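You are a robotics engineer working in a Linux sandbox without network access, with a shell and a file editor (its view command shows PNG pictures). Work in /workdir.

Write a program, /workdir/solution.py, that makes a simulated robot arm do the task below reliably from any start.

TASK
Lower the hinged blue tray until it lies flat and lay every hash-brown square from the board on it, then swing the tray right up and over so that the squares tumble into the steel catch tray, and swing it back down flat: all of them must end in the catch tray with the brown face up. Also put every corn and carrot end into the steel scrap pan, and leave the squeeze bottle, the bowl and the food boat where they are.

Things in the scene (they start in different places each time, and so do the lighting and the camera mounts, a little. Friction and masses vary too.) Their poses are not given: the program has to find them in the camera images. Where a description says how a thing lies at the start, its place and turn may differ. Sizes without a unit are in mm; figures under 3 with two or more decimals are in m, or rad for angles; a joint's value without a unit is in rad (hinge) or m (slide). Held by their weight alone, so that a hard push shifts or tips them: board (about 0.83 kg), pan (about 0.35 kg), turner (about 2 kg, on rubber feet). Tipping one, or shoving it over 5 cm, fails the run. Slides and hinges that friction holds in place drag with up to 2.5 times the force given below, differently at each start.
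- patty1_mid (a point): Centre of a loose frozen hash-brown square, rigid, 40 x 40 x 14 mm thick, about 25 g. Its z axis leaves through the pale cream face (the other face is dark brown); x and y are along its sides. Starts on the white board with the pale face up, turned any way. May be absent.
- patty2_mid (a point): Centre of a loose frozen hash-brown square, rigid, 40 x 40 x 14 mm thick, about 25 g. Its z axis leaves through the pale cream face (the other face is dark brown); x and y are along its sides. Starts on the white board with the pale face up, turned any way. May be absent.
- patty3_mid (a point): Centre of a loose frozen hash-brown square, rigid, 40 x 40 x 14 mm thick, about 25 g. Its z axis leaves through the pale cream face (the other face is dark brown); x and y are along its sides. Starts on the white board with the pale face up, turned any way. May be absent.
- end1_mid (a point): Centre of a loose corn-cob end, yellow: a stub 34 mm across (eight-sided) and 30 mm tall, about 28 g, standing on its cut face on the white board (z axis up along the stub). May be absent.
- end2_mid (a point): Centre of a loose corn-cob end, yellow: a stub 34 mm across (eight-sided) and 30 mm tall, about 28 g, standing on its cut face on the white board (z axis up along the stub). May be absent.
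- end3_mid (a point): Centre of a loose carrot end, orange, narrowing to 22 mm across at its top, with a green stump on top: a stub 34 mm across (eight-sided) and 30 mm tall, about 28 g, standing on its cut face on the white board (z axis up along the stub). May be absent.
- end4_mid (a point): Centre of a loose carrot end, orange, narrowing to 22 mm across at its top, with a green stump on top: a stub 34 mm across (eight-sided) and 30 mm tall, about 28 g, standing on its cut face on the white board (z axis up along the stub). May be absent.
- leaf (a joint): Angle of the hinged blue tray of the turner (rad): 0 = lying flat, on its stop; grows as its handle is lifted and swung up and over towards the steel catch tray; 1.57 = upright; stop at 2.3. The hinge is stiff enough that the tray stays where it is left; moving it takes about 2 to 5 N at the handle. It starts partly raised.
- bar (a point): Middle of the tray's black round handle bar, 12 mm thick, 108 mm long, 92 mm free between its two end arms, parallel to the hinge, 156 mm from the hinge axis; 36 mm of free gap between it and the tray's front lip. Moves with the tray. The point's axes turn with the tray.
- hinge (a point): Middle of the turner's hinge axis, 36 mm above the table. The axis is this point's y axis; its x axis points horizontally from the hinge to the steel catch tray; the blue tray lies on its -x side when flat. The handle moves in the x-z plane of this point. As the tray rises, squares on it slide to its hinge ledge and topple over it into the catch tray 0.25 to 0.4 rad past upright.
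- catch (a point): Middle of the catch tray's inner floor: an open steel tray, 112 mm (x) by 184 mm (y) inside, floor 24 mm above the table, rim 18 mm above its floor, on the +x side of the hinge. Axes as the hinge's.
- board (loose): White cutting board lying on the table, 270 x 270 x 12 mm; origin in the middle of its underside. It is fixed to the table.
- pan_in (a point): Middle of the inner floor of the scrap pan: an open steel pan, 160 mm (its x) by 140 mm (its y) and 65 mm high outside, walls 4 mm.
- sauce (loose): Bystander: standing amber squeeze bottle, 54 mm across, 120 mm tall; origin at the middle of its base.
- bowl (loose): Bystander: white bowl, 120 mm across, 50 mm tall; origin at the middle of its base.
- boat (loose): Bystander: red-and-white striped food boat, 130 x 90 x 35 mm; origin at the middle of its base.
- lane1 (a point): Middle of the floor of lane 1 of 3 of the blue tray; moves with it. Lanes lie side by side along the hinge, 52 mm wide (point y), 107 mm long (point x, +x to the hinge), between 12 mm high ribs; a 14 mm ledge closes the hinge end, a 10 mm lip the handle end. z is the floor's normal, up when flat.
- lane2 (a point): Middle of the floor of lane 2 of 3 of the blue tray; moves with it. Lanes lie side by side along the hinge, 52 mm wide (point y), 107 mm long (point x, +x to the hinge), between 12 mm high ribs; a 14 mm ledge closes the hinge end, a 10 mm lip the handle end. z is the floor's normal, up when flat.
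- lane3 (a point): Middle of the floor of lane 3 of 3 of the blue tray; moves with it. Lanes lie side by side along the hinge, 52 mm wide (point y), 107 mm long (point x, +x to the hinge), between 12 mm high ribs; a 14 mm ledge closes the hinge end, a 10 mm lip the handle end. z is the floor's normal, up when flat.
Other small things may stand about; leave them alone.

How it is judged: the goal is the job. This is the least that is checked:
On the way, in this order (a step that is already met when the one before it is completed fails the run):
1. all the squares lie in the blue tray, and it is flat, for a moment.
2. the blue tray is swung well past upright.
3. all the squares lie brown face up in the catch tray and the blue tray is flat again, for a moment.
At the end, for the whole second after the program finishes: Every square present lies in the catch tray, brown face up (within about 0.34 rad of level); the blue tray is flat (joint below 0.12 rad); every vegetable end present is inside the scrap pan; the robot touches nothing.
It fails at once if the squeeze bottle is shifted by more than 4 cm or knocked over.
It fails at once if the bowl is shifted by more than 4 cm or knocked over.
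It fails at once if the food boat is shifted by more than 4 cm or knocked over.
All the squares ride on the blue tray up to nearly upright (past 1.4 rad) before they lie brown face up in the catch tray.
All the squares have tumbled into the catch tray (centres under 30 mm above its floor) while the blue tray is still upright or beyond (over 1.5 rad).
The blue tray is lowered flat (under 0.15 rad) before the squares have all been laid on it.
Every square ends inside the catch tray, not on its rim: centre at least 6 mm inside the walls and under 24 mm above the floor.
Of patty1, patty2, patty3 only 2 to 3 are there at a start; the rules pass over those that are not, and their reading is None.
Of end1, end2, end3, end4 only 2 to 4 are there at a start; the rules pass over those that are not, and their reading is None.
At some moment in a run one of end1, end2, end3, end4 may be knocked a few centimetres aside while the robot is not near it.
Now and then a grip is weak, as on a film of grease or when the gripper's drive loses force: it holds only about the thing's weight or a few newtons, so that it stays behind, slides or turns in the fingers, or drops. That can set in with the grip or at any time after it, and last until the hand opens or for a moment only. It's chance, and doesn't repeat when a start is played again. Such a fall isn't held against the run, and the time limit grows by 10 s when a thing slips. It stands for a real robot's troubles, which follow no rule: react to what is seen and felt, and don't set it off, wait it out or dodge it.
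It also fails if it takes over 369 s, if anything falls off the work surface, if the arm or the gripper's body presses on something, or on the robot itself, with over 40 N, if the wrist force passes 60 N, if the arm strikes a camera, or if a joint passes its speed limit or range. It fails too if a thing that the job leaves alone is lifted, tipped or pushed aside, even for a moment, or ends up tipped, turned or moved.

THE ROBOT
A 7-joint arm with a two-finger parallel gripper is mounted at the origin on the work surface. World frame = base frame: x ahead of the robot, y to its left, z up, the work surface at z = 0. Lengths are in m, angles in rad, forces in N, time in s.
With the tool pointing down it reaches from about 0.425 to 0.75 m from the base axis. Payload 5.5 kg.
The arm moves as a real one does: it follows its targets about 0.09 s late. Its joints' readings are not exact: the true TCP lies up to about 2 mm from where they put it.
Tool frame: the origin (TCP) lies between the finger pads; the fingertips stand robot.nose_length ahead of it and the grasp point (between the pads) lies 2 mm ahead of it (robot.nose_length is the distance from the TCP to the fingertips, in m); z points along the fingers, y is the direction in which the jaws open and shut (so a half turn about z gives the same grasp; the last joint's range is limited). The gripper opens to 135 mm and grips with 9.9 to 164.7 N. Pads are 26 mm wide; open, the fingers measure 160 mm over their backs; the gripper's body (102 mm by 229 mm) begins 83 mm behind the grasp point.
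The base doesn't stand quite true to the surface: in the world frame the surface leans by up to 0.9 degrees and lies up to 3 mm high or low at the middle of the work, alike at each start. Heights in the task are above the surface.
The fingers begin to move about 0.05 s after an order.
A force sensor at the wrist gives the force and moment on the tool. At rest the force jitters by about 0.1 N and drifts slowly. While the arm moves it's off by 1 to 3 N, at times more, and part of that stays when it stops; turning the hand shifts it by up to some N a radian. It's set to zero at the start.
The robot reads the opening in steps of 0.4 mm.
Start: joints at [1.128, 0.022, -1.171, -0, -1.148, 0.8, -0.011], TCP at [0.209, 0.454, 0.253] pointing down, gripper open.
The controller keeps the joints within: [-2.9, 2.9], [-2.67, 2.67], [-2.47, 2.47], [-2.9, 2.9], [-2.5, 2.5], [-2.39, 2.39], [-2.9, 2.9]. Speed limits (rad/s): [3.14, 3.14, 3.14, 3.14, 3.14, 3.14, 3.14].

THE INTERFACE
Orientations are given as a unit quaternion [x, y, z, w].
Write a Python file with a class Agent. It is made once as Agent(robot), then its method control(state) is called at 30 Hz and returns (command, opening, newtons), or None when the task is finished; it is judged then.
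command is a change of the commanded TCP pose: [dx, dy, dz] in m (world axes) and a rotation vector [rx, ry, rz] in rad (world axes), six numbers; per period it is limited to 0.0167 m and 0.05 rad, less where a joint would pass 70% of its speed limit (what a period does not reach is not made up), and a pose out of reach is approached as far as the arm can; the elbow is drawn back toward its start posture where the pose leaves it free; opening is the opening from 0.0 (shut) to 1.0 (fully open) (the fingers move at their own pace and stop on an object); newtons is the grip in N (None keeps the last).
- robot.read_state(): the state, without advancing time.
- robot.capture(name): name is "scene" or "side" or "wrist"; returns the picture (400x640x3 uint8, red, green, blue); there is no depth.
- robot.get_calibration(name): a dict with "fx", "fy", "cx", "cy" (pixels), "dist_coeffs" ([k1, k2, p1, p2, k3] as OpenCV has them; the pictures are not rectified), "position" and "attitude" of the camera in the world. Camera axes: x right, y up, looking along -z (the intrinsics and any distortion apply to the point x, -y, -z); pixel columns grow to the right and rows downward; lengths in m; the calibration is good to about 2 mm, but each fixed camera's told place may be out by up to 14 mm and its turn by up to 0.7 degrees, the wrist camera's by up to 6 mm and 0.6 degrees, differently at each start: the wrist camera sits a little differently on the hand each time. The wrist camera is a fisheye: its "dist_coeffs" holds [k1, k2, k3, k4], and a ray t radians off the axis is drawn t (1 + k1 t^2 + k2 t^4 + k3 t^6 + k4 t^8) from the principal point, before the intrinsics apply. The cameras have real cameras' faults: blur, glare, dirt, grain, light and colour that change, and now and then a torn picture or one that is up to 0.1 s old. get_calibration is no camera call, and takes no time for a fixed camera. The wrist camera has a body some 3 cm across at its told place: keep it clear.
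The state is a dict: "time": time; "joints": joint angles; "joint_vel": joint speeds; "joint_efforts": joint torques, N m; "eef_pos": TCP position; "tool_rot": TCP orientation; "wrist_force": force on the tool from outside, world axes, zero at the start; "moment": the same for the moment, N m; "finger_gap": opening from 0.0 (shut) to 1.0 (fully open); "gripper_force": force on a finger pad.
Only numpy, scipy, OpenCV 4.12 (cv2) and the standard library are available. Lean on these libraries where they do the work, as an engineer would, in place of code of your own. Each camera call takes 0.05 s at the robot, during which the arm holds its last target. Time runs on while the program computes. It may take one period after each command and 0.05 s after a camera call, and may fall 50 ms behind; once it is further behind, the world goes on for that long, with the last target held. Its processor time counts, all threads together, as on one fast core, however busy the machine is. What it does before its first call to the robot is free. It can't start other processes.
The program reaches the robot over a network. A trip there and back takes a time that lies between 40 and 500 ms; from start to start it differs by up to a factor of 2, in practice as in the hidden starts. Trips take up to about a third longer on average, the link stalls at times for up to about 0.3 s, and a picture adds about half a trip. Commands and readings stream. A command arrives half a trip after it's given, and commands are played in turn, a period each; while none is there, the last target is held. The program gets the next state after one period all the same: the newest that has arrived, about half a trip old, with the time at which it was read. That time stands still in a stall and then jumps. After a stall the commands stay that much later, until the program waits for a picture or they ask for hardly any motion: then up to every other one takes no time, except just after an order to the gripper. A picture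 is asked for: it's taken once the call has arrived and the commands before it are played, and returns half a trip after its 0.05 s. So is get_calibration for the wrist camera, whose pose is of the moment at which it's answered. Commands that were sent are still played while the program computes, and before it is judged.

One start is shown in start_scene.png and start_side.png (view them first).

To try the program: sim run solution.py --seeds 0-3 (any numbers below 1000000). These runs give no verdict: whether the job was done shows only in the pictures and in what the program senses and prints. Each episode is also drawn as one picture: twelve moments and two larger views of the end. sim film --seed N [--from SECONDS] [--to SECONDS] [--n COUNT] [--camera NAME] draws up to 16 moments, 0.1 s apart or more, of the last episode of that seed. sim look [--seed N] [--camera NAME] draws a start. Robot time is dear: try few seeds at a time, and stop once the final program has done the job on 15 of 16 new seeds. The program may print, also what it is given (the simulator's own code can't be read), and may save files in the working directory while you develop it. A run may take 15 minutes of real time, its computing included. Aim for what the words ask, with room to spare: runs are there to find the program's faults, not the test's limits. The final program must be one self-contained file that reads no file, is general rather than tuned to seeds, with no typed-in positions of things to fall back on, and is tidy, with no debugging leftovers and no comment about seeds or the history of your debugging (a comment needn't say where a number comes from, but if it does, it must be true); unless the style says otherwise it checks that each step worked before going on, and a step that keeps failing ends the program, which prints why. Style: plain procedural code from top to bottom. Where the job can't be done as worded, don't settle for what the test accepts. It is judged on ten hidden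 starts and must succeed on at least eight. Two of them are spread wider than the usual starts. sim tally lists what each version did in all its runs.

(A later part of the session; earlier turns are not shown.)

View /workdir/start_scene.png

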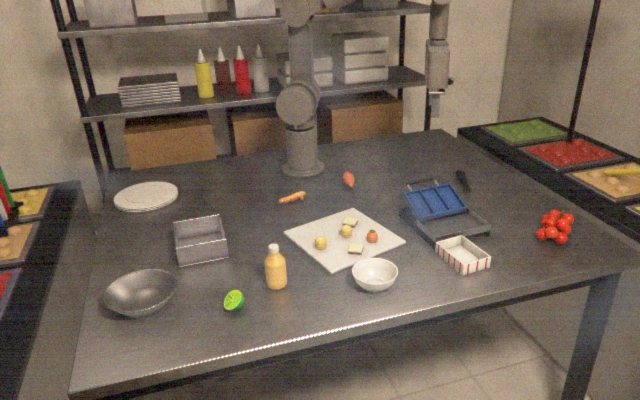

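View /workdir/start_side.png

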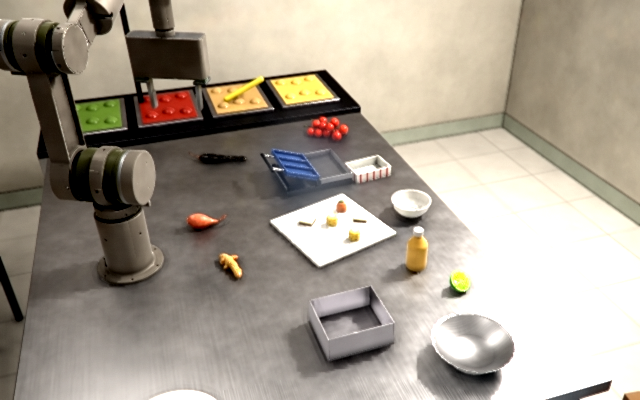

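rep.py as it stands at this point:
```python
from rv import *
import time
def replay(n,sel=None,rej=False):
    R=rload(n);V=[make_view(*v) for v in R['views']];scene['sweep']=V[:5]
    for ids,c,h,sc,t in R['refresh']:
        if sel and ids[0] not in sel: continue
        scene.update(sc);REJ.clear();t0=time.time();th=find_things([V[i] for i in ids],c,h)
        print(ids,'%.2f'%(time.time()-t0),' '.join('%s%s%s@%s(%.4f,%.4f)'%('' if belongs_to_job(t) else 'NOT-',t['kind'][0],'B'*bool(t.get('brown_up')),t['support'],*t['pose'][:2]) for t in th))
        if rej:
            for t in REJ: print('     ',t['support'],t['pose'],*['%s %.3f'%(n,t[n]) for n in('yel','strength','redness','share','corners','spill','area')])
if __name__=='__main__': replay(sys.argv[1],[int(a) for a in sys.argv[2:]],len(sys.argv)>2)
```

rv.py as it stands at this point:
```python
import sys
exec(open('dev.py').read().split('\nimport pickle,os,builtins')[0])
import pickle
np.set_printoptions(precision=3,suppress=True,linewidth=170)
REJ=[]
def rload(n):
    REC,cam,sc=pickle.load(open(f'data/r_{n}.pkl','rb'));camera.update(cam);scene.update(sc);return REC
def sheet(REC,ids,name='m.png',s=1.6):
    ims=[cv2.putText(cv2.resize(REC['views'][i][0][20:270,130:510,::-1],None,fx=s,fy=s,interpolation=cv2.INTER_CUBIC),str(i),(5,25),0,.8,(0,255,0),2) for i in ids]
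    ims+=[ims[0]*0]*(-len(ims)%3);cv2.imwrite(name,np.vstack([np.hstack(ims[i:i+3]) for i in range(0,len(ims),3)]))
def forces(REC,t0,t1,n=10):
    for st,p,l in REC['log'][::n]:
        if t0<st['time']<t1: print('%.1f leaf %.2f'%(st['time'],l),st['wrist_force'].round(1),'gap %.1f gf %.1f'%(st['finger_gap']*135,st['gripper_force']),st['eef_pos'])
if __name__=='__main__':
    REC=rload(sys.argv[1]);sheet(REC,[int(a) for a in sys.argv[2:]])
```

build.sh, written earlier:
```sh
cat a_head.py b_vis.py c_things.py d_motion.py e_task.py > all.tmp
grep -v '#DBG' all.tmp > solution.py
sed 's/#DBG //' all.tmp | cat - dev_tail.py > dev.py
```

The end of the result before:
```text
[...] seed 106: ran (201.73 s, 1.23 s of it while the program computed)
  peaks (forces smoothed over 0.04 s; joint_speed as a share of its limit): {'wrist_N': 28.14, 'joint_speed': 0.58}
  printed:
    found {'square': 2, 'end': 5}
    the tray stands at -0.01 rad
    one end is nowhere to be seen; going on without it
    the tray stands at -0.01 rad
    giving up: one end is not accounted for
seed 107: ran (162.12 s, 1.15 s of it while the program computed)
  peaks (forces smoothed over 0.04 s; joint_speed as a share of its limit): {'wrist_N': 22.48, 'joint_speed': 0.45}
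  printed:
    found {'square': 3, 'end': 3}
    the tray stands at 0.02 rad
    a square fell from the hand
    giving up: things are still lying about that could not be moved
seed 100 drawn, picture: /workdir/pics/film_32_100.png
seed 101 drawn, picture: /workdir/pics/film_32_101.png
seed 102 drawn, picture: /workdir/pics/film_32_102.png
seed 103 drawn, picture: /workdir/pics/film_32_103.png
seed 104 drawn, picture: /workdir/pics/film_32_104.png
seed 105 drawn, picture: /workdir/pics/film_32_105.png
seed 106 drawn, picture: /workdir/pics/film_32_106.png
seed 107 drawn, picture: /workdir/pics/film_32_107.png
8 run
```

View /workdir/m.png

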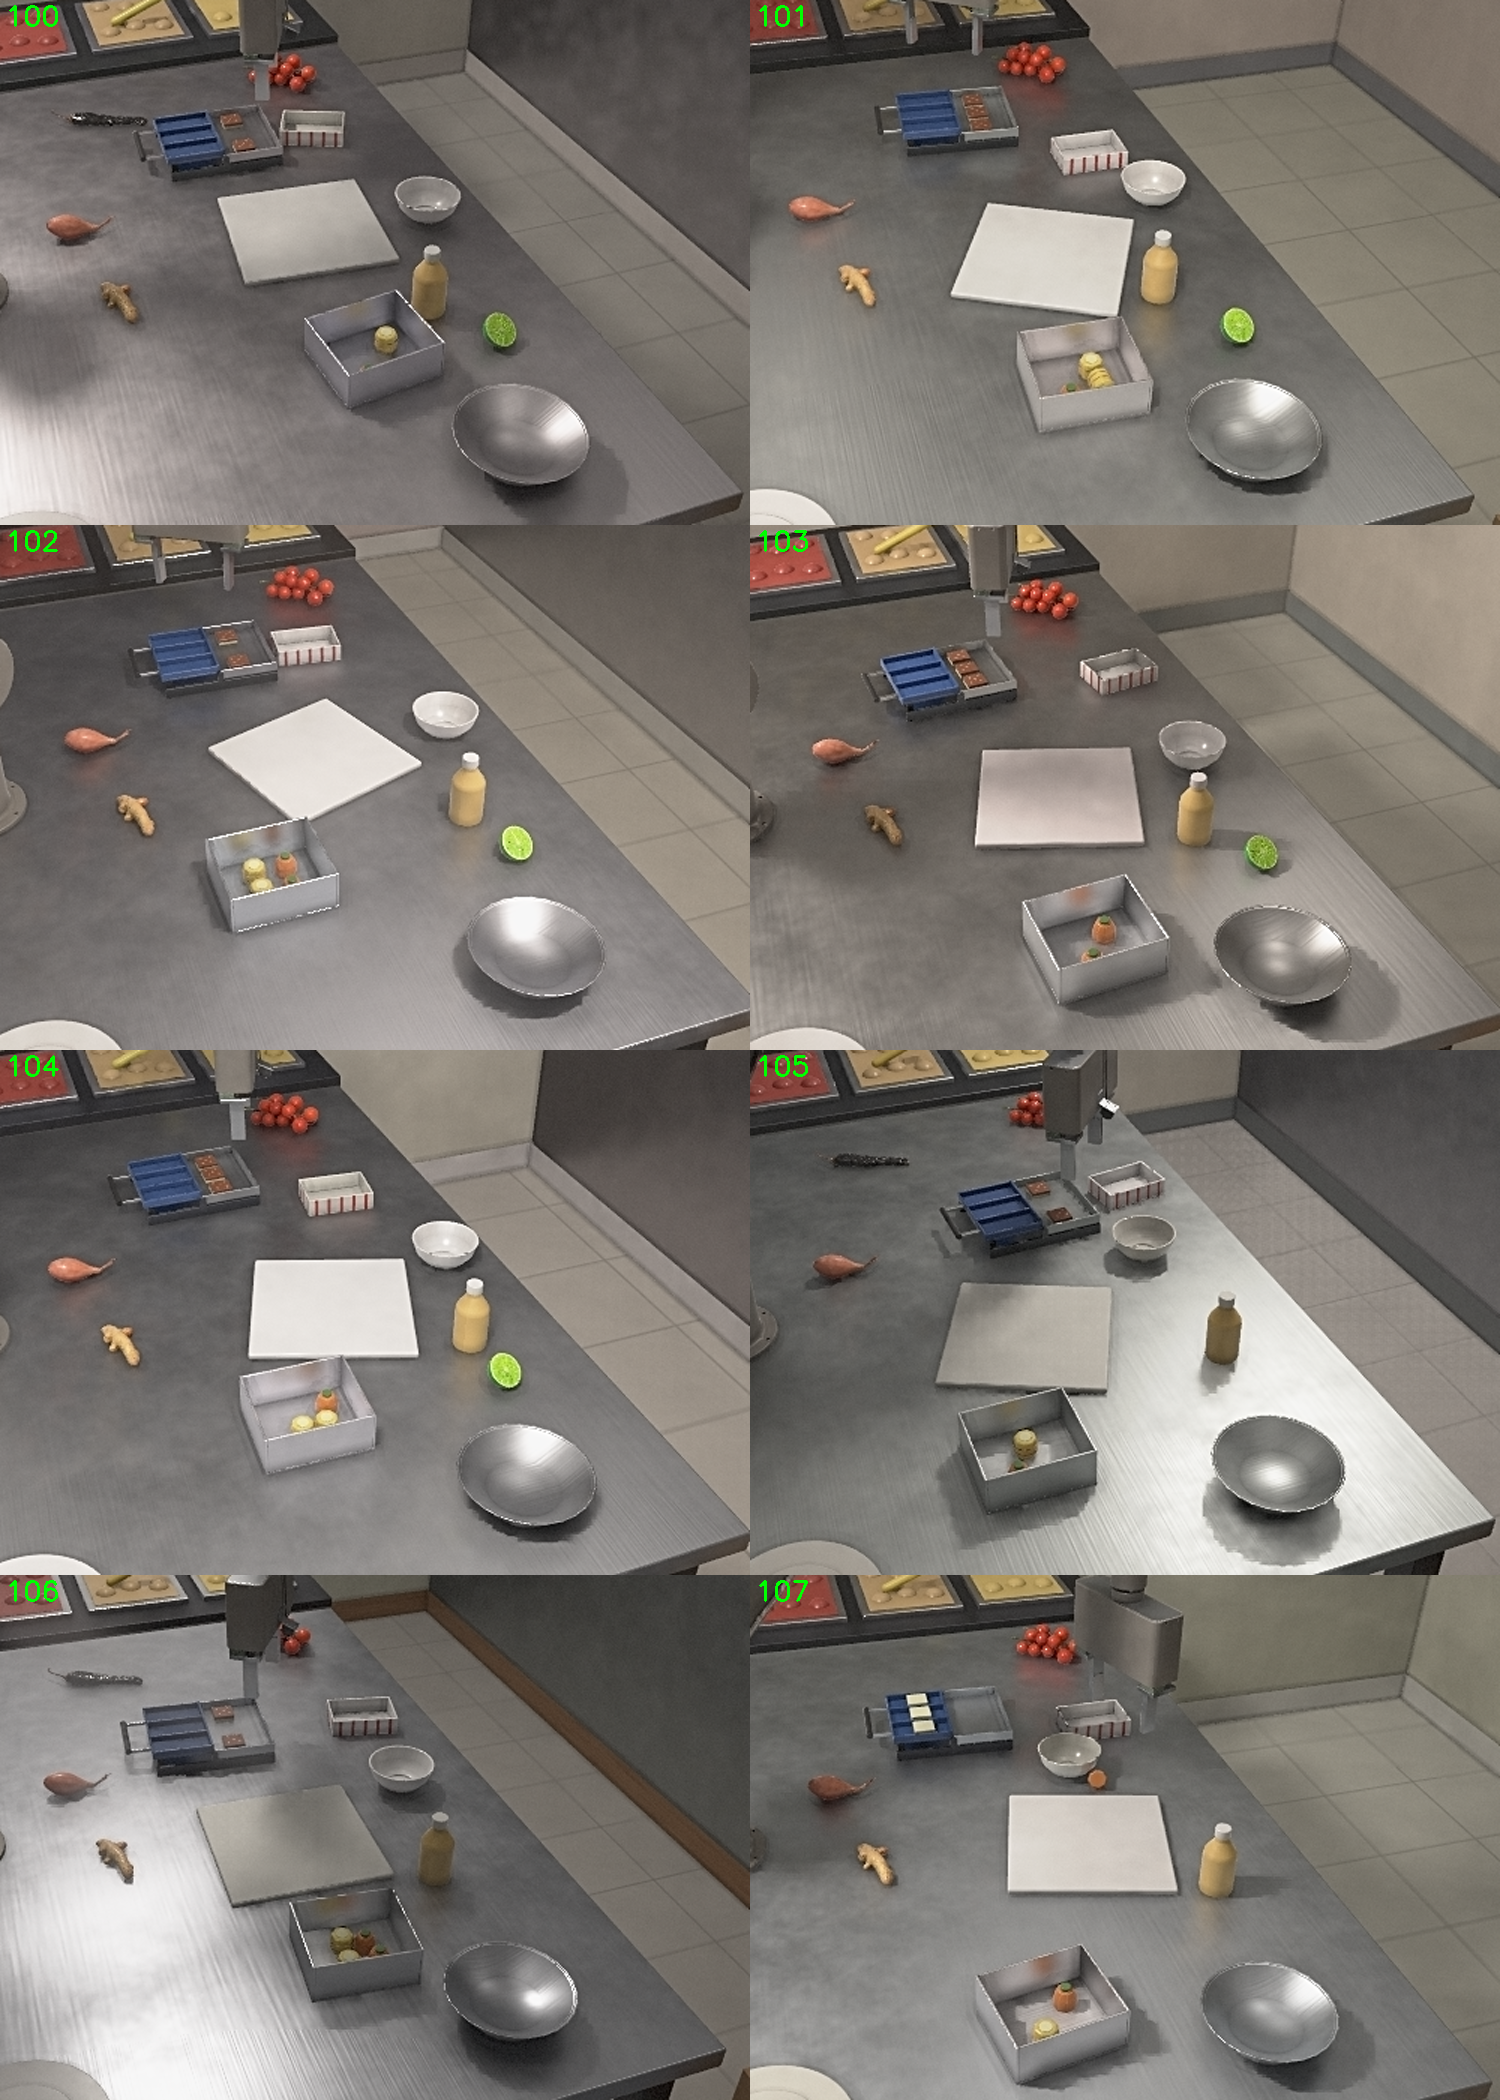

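```bash
cd /workdir; sed -i 's/^VERB=False/VERB=True/' dev_tail.py; sh build.sh; cat dev.py > devf.py; cat >> devf.py <<'E'

def job():
    yield from survey()
    if scene['count']['end']<5:
        yield from hold(35)
        refresh((yield from look_twice(scene["board"], 0.16)), scene["board"], BOARD_REGION)
        for t in known('end'):
            if t['support']=='table':
                print(t,plan_grasp(t))
                refresh((yield from look_twice(t['pose'], 0.1)), t['pose'], .1)
E
sim run devf.py --seeds 106,107 | cut -c1-330
```

```text
seed 106: ran (76.31 s, 1.65 s of it while the program computed)
  peaks (forces smoothed over 0.04 s; joint_speed as a share of its limit): {'wrist_N': 4.15, 'joint_speed': 0.41}
  printed:
    33.8    [7] e@board(0.474,-0.223) e@board(0.455,-0.071) e@board(0.646,-0.161) e@board(0.539,-0.243) s@board(0.608,-0.090) s@board(0.450,-0.153)
    33.8    [8] e@board(0.475,-0.223) e@board(0.455,-0.072) e@board(0.539,-0.242) e@board(0.645,-0.160) s@board(0.449,-0.153) s@board(0.607,-0.090)
    33.8    [9] e@board(0.455,-0.073) e@board(0.538,-0.242) e@board(0.645,-0.160) s@board(0.607,-0.090) s@board(0.449,-0.153)
    33.8    [7, 8, 9] e@board(0.475,-0.223) e@board(0.455,-0.072) e@board(0.539,-0.242) e@board(0.645,-0.160) s@board(0.608,-0.090) s@board(0.449,-0.153)
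    33.8 found {'square': 2, 'end': 4}
    74.3    [12, 13] e@board(0.474,-0.222) e@board(0.455,-0.071) e@board(0.605,-0.217) e@board(0.644,-0.161) s@board(0.607,-0.090) s@board(0.449,-0.153)
    74.3 done: 2 squares turned, 4 ends in the pan
    74.3 final [array([ 149., -286.]), array([  -2., -366.])]
    74.3 data/r_803267.pkl
seed 107: ran (75.68 s, 1.61 s of it while the program computed)
  peaks (forces smoothed over 0.04 s; joint_speed as a share of its limit): {'wrist_N': 2.19, 'joint_speed': 0.4}
  printed:
    32.7    [7] e@board(0.629,-0.215) e@board(0.641,-0.038) e@board(0.544,-0.019) s@board(0.530,-0.214) s@board(0.672,-0.124) s@board(0.514,-0.109)
    32.7    [8] e@board(0.641,-0.038) e@board(0.630,-0.215) e@board(0.544,-0.016) s@board(0.672,-0.124) s@board(0.530,-0.214) s@board(0.514,-0.109)
    32.7    [9] e@board(0.630,-0.215) e@board(0.641,-0.039) e@board(0.544,-0.015) s@board(0.673,-0.124) s@board(0.514,-0.109)
    32.7    [7, 8, 9] e@board(0.641,-0.038) e@board(0.629,-0.215) e@board(0.544,-0.015) s@board(0.672,-0.124) s@board(0.530,-0.214) s@board(0.514,-0.109)
    32.7 found {'square': 3, 'end': 3}
    73.7    [12, 13] e@board(0.629,-0.215) e@board(0.545,-0.016) s@board(0.673,-0.124) s@board(0.531,-0.214) s@board(0.515,-0.109)
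    73.7 done: 3 squares turned, 2 ends in the pan
    73.7 final [array([ 247., -409.]), array([ 112., -508.]), array([  88., -405.])]
    73.7 data/r_836911.pkl
seed 106 drawn, picture: /workdir/pics/film_34_106.png
seed 107 drawn, picture: /workdir/pics/film_34_107.png
2 run
```

```bash
cd /workdir; python3 rep.py 803267 7 8 9 | cut -c1-220| head -60; python3 rep.py 836911 12; python3 rv.py 836911 12 13 11;cp m.png m2.png; python3 rv.py 803267 7 8 9; python3 -c "
import cv2,numpy as np
cv2.imwrite('m.png',np.vstack([cv2.imread('m2.png'),cv2.imread('m.png')]))"; sim film --seed 107 --from 60 --to 75 --n 4 --camera side
```

View /workdir/m.png

View /workdir/pics/film_32_107.png

```text
[7] 0.28 e@board(0.4744,-0.2229) e@board(0.4552,-0.0712) e@board(0.6458,-0.1608) e@board(0.5387,-0.2426) s@board(0.6082,-0.0895) s@board(0.4495,-0.1534)
      table [ 0.775 -0.34  -0.462] yel 0.673 strength 0.107 redness 0.177 share 0.000 corners 1.000 spill 0.192 area 0.050
      table [ 0.757 -0.311  0.919] yel 0.615 strength 0.218 redness 0.167 share 0.524 corners 0.880 spill 0.492 area 0.050
      table [ 0.729 -0.301 -0.886] yel 0.604 strength 0.518 redness 0.166 share 0.333 corners 1.000 spill 0.203 area 0.048
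      table [ 0.795 -0.342 -0.756] yel 0.635 strength 0.161 redness 0.171 share 0.429 corners 0.542 spill 0.500 area 0.052
      table [ 0.723 -0.292 -0.72 ] yel 0.596 strength 0.493 redness 0.165 share 0.000 corners 0.500 spill 0.241 area 0.043
      board [ 0.474 -0.223  0.17 ] yel 0.814 strength 0.772 redness 0.368 share 0.000 corners 0.000 spill 0.000 area 0.030
      board [ 0.455 -0.071  0.127] yel 0.756 strength 0.726 redness 0.347 share 0.000 corners 0.000 spill 0.000 area 0.030
      table [ 0.783 -0.358 -0.465] yel 0.688 strength 0.588 redness 0.179 share 0.929 corners 0.893 spill 0.563 area 0.051
      table [ 0.7   -0.272 -0.671] yel 0.266 strength 0.254 redness 0.094 share 0.524 corners 0.615 spill 0.000 area 0.041
      board [ 0.646 -0.161 -0.133] yel 0.653 strength 0.579 redness 0.104 share 0.000 corners 0.000 spill 0.000 area 0.034
      board [ 0.536 -0.239 -0.428] yel 0.597 strength 0.559 redness 0.098 share 0.714 corners 0.280 spill 0.000 area 0.034
      board [ 0.608 -0.09  -0.636] yel 0.211 strength 0.146 redness 0.018 share 1.000 corners 1.000 spill 0.000 area 0.042
      board [ 0.45  -0.153 -0.569] yel 0.197 strength 0.134 redness 0.015 share 1.000 corners 1.000 spill 0.000 area 0.042
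      table [ 0.737 -0.306 -0.733] yel 0.606 strength 0.284 redness 0.166 share 0.000 corners 1.000 spill 0.450 area 0.050
      table [ 0.692 -0.265 -0.626] yel 0.240 strength 0.094 redness 0.086 share 0.714 corners 0.731 spill 0.273 area 0.048
      table [ 0.704 -0.275  0.665] yel 0.281 strength 0.114 redness 0.097 share 0.000 corners 0.926 spill 0.260 area 0.048
[8] 0.14 e@board(0.4747,-0.2230) e@board(0.4554,-0.0719) e@board(0.5387,-0.2419) e@board(0.6448,-0.1603) s@board(0.4494,-0.1534) s@board(0.6074,-0.0895)
      board [ 0.48  -0.219 -0.147] yel 0.848 strength 0.790 redness 0.386 share 0.643 corners 0.174 spill 0.000 area 0.030
      board [ 0.458 -0.078 -0.225] yel 0.754 strength 0.729 redness 0.364 share 0.429 corners 0.192 spill 0.000 area 0.030
      board [ 0.542 -0.238  0.217] yel 0.653 strength 0.568 redness 0.104 share 0.571 corners 0.167 spill 0.000 area 0.034
      board [ 0.645 -0.16   0.129] yel 0.651 strength 0.576 redness 0.105 share 0.000 corners 0.000 spill 0.000 area 0.033
      board [ 0.449 -0.153 -0.569] yel 0.201 strength 0.136 redness 0.018 share 1.000 corners 1.000 spill 0.000 area 0.043
      board [ 0.607 -0.09  -0.649] yel 0.201 strength 0.137 redness 0.018 share 1.000 corners 1.000 spill 0.000 area 0.042
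      board [ 0.449 -0.153 -0.57 ] yel 0.201 strength 0.119 redness 0.018 share 1.000 corners 1.000 spill 0.000 area 0.044
[9] 0.21 e@board(0.4553,-0.0725) e@board(0.5384,-0.2423) e@board(0.6451,-0.1603) s@board(0.6073,-0.0898) s@board(0.4489,-0.1535)
      table [ 0.736 -0.303 -0.606] yel 0.605 strength 0.537 redness 0.159 share 0.000 corners 1.000 spill 0.425 area 0.051
      table [ 0.729 -0.299 -0.566] yel 0.599 strength 0.581 redness 0.158 share 0.000 corners 0.957 spill 0.300 area 0.049
      table [ 0.756 -0.315 -0.648] yel 0.618 strength 0.123 redness 0.163 share 0.000 corners 1.000 spill 0.498 area 0.049
      table [ 0.779 -0.328 -0.486] yel 0.612 strength 0.155 redness 0.161 share 0.000 corners 1.000 spill 0.347 area 0.052
      board [ 0.455 -0.073  0.739] yel 0.711 strength 0.709 redness 0.345 share 0.000 corners 0.000 spill 0.000 area 0.030
      board [ 0.536 -0.238 -0.469] yel 0.639 strength 0.584 redness 0.093 share 0.571 corners 0.172 spill 0.000 area 0.033
      board [ 0.642 -0.163 -0.443] yel 0.568 strength 0.536 redness 0.088 share 0.714 corners 0.269 spill 0.000 area 0.034
      board [ 0.607 -0.09  -0.651] yel 0.177 strength 0.137 redness 0.005 share 1.000 corners 1.000 spill 0.000 area 0.043
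      board [ 0.449 -0.153 -0.571] yel 0.176 strength 0.137 redness 0.004 share 1.000 corners 1.000 spill 0.000 area 0.042
      table [ 0.767 -0.319 -0.586] yel 0.620 strength 0.109 redness 0.162 share 0.000 corners 1.000 spill 0.571 area 0.050
      table [ 0.744 -0.305 -0.636] yel 0.610 strength 0.235 redness 0.160 share 0.000 corners 1.000 spill 0.260 area 0.049
[7, 8, 9] 0.36 e@board(0.4747,-0.2230) e@board(0.4554,-0.0717) e@board(0.5386,-0.2423) e@board(0.6453,-0.1605) s@board(0.6076,-0.0895) s@board(0.4493,-0.1534)
      table [ 0.776 -0.342 -0.532] yel 0.670 strength 0.101 redness 0.177 share 0.000 corners 1.000 spill 0.136 area 0.050
      table [ 0.757 -0.311 -0.667] yel 0.615 strength 0.289 redness 0.165 share 0.343 corners 0.957 spill 0.489 area 0.050
      table [ 0.73  -0.298 -0.603] yel 0.607 strength 0.539 redness 0.163 share 0.000 corners 1.000 spill 0.192 area 0.048
      table [ 0.76  -0.313 -0.704] yel 0.630 strength 0.113 redness 0.167 share 0.400 corners 0.704 spill 0.494 area 0.049
      table [ 0.787 -0.345 -0.563] yel 0.629 strength 0.185 redness 0.167 share 0.375 corners 1.000 spill 0.482 area 0.051
      board [ 0.481 -0.221 -0.275] yel 0.821 strength 0.790 redness 0.378 share 0.536 corners 0.261 spill 0.000 area 0.030
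      board [ 0.459 -0.075  0.064] yel 0.726 strength 0.714 redness 0.346 share 0.524 corners 0.190 spill 0.000 area 0.030
      table [ 0.72  -0.292  0.243] yel 0.598 strength 0.290 redness 0.162 share 0.000 corners 0.875 spill 0.384 area 0.046
      board [ 0.536 -0.238 -0.363] yel 0.636 strength 0.568 redness 0.095 share 0.449 corners 0.192 spill 0.000 area 0.034
      board [ 0.641 -0.163 -0.448] yel 0.629 strength 0.554 redness 0.097 share 0.510 corners 0.192 spill 0.000 area 0.034
      table [ 0.739 -0.306 -0.739] yel 0.607 strength 0.227 redness 0.167 share 0.000 corners 1.000 spill 0.444 area 0.049
      table [ 0.783 -0.358 -0.433] yel 0.688 strength 0.636 redness 0.179 share 0.929 corners 0.960 spill 0.549 area 0.051
      board [ 0.608 -0.09  -0.648] yel 0.198 strength 0.140 redness 0.014 share 1.000 corners 1.000 spill 0.000 area 0.042
      board [ 0.449 -0.153 -0.57 ] yel 0.192 strength 0.136 redness 0.012 share 1.000 corners 1.000 spill 0.000 area 0.042
      table [ 0.692 -0.266 -0.622] yel 0.152 strength 0.143 redness 0.056 share 0.400 corners 0.538 spill 0.013 area 0.042
      table [ 0.773 -0.328 -0.636] yel 0.628 strength 0.135 redness 0.167 share 0.000 corners 1.000 spill 0.376 area 0.050
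[12, 13] 0.36 e@board(0.6293,-0.2146) e@board(0.5448,-0.0158) s@board(0.6727,-0.1240) s@board(0.5309,-0.2139) s@board(0.5147,-0.1094)
      table [ 0.791 -0.34  -0.904] yel 0.684 strength 0.246 redness 0.190 share 0.343 corners 1.000 spill 0.391 area 0.050
      table [ 0.779 -0.305  0.669] yel 0.664 strength 0.313 redness 0.187 share 0.286 corners 0.696 spill 0.477 area 0.049
      table [ 0.763 -0.296  0.516] yel 0.646 strength 0.582 redness 0.183 share 0.000 corners 1.000 spill 0.185 area 0.047
      table [ 0.802 -0.334  0.525] yel 0.678 strength 0.371 redness 0.189 share 0.429 corners 0.783 spill 0.415 area 0.051
      board [ 0.626 -0.209 -0.326] yel 0.779 strength 0.769 redness 0.336 share 0.400 corners 0.192 spill 0.000 area 0.030
      table [ 0.802 -0.334  0.463] yel 0.681 strength 0.386 redness 0.189 share 0.429 corners 0.846 spill 0.224 area 0.050
      table [ 0.769 -0.302  0.607] yel 0.652 strength 0.318 redness 0.185 share 0.000 corners 1.000 spill 0.340 area 0.050
      board [ 0.549 -0.018  0.129] yel 0.600 strength 0.560 redness 0.117 share 0.643 corners 0.263 spill 0.000 area 0.034
      table [ 0.802 -0.334  0.48 ] yel 0.675 strength 0.413 redness 0.188 share 0.464 corners 0.962 spill 0.302 area 0.050
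      board [ 0.673 -0.124  0.223] yel 0.210 strength 0.170 redness 0.027 share 1.000 corners 1.000 spill 0.000 area 0.041
      board [ 0.531 -0.214 -0.045] yel 0.207 strength 0.165 redness 0.028 share 1.000 corners 1.000 spill 0.000 area 0.043
      board [ 0.515 -0.109 -0.458] yel 0.200 strength 0.162 redness 0.029 share 1.000 corners 1.000 spill 0.000 area 0.041
      table [ 0.76  -0.292 -0.071] yel 0.633 strength 0.198 redness 0.178 share 0.357 corners 1.000 spill 0.371 area 0.047
      table [ 0.781 -0.327 -0.894] yel 0.678 strength 0.141 redness 0.189 share 0.286 corners 0.958 spill 0.465 area 0.048
      table [ 0.73  -0.257  0.708] yel 0.113 strength 0.077 redness 0.043 share 0.286 corners 0.542 spill 0.341 area 0.047
      table [ 0.763 -0.293  0.623] yel 0.643 strength 0.338 redness 0.181 share 0.000 corners 0.960 spill 0.317 area 0.049
      table [ 0.802 -0.333  0.48 ] yel 0.687 strength 0.232 redness 0.190 share 0.393 corners 0.920 spill 0.374 area 0.049
      table [ 0.762 -0.305  0.458] yel 0.652 strength 0.498 redness 0.185 share 0.229 corners 1.000 spill 0.400 area 0.050
picture: /workdir/pics/part_0_107.png
```

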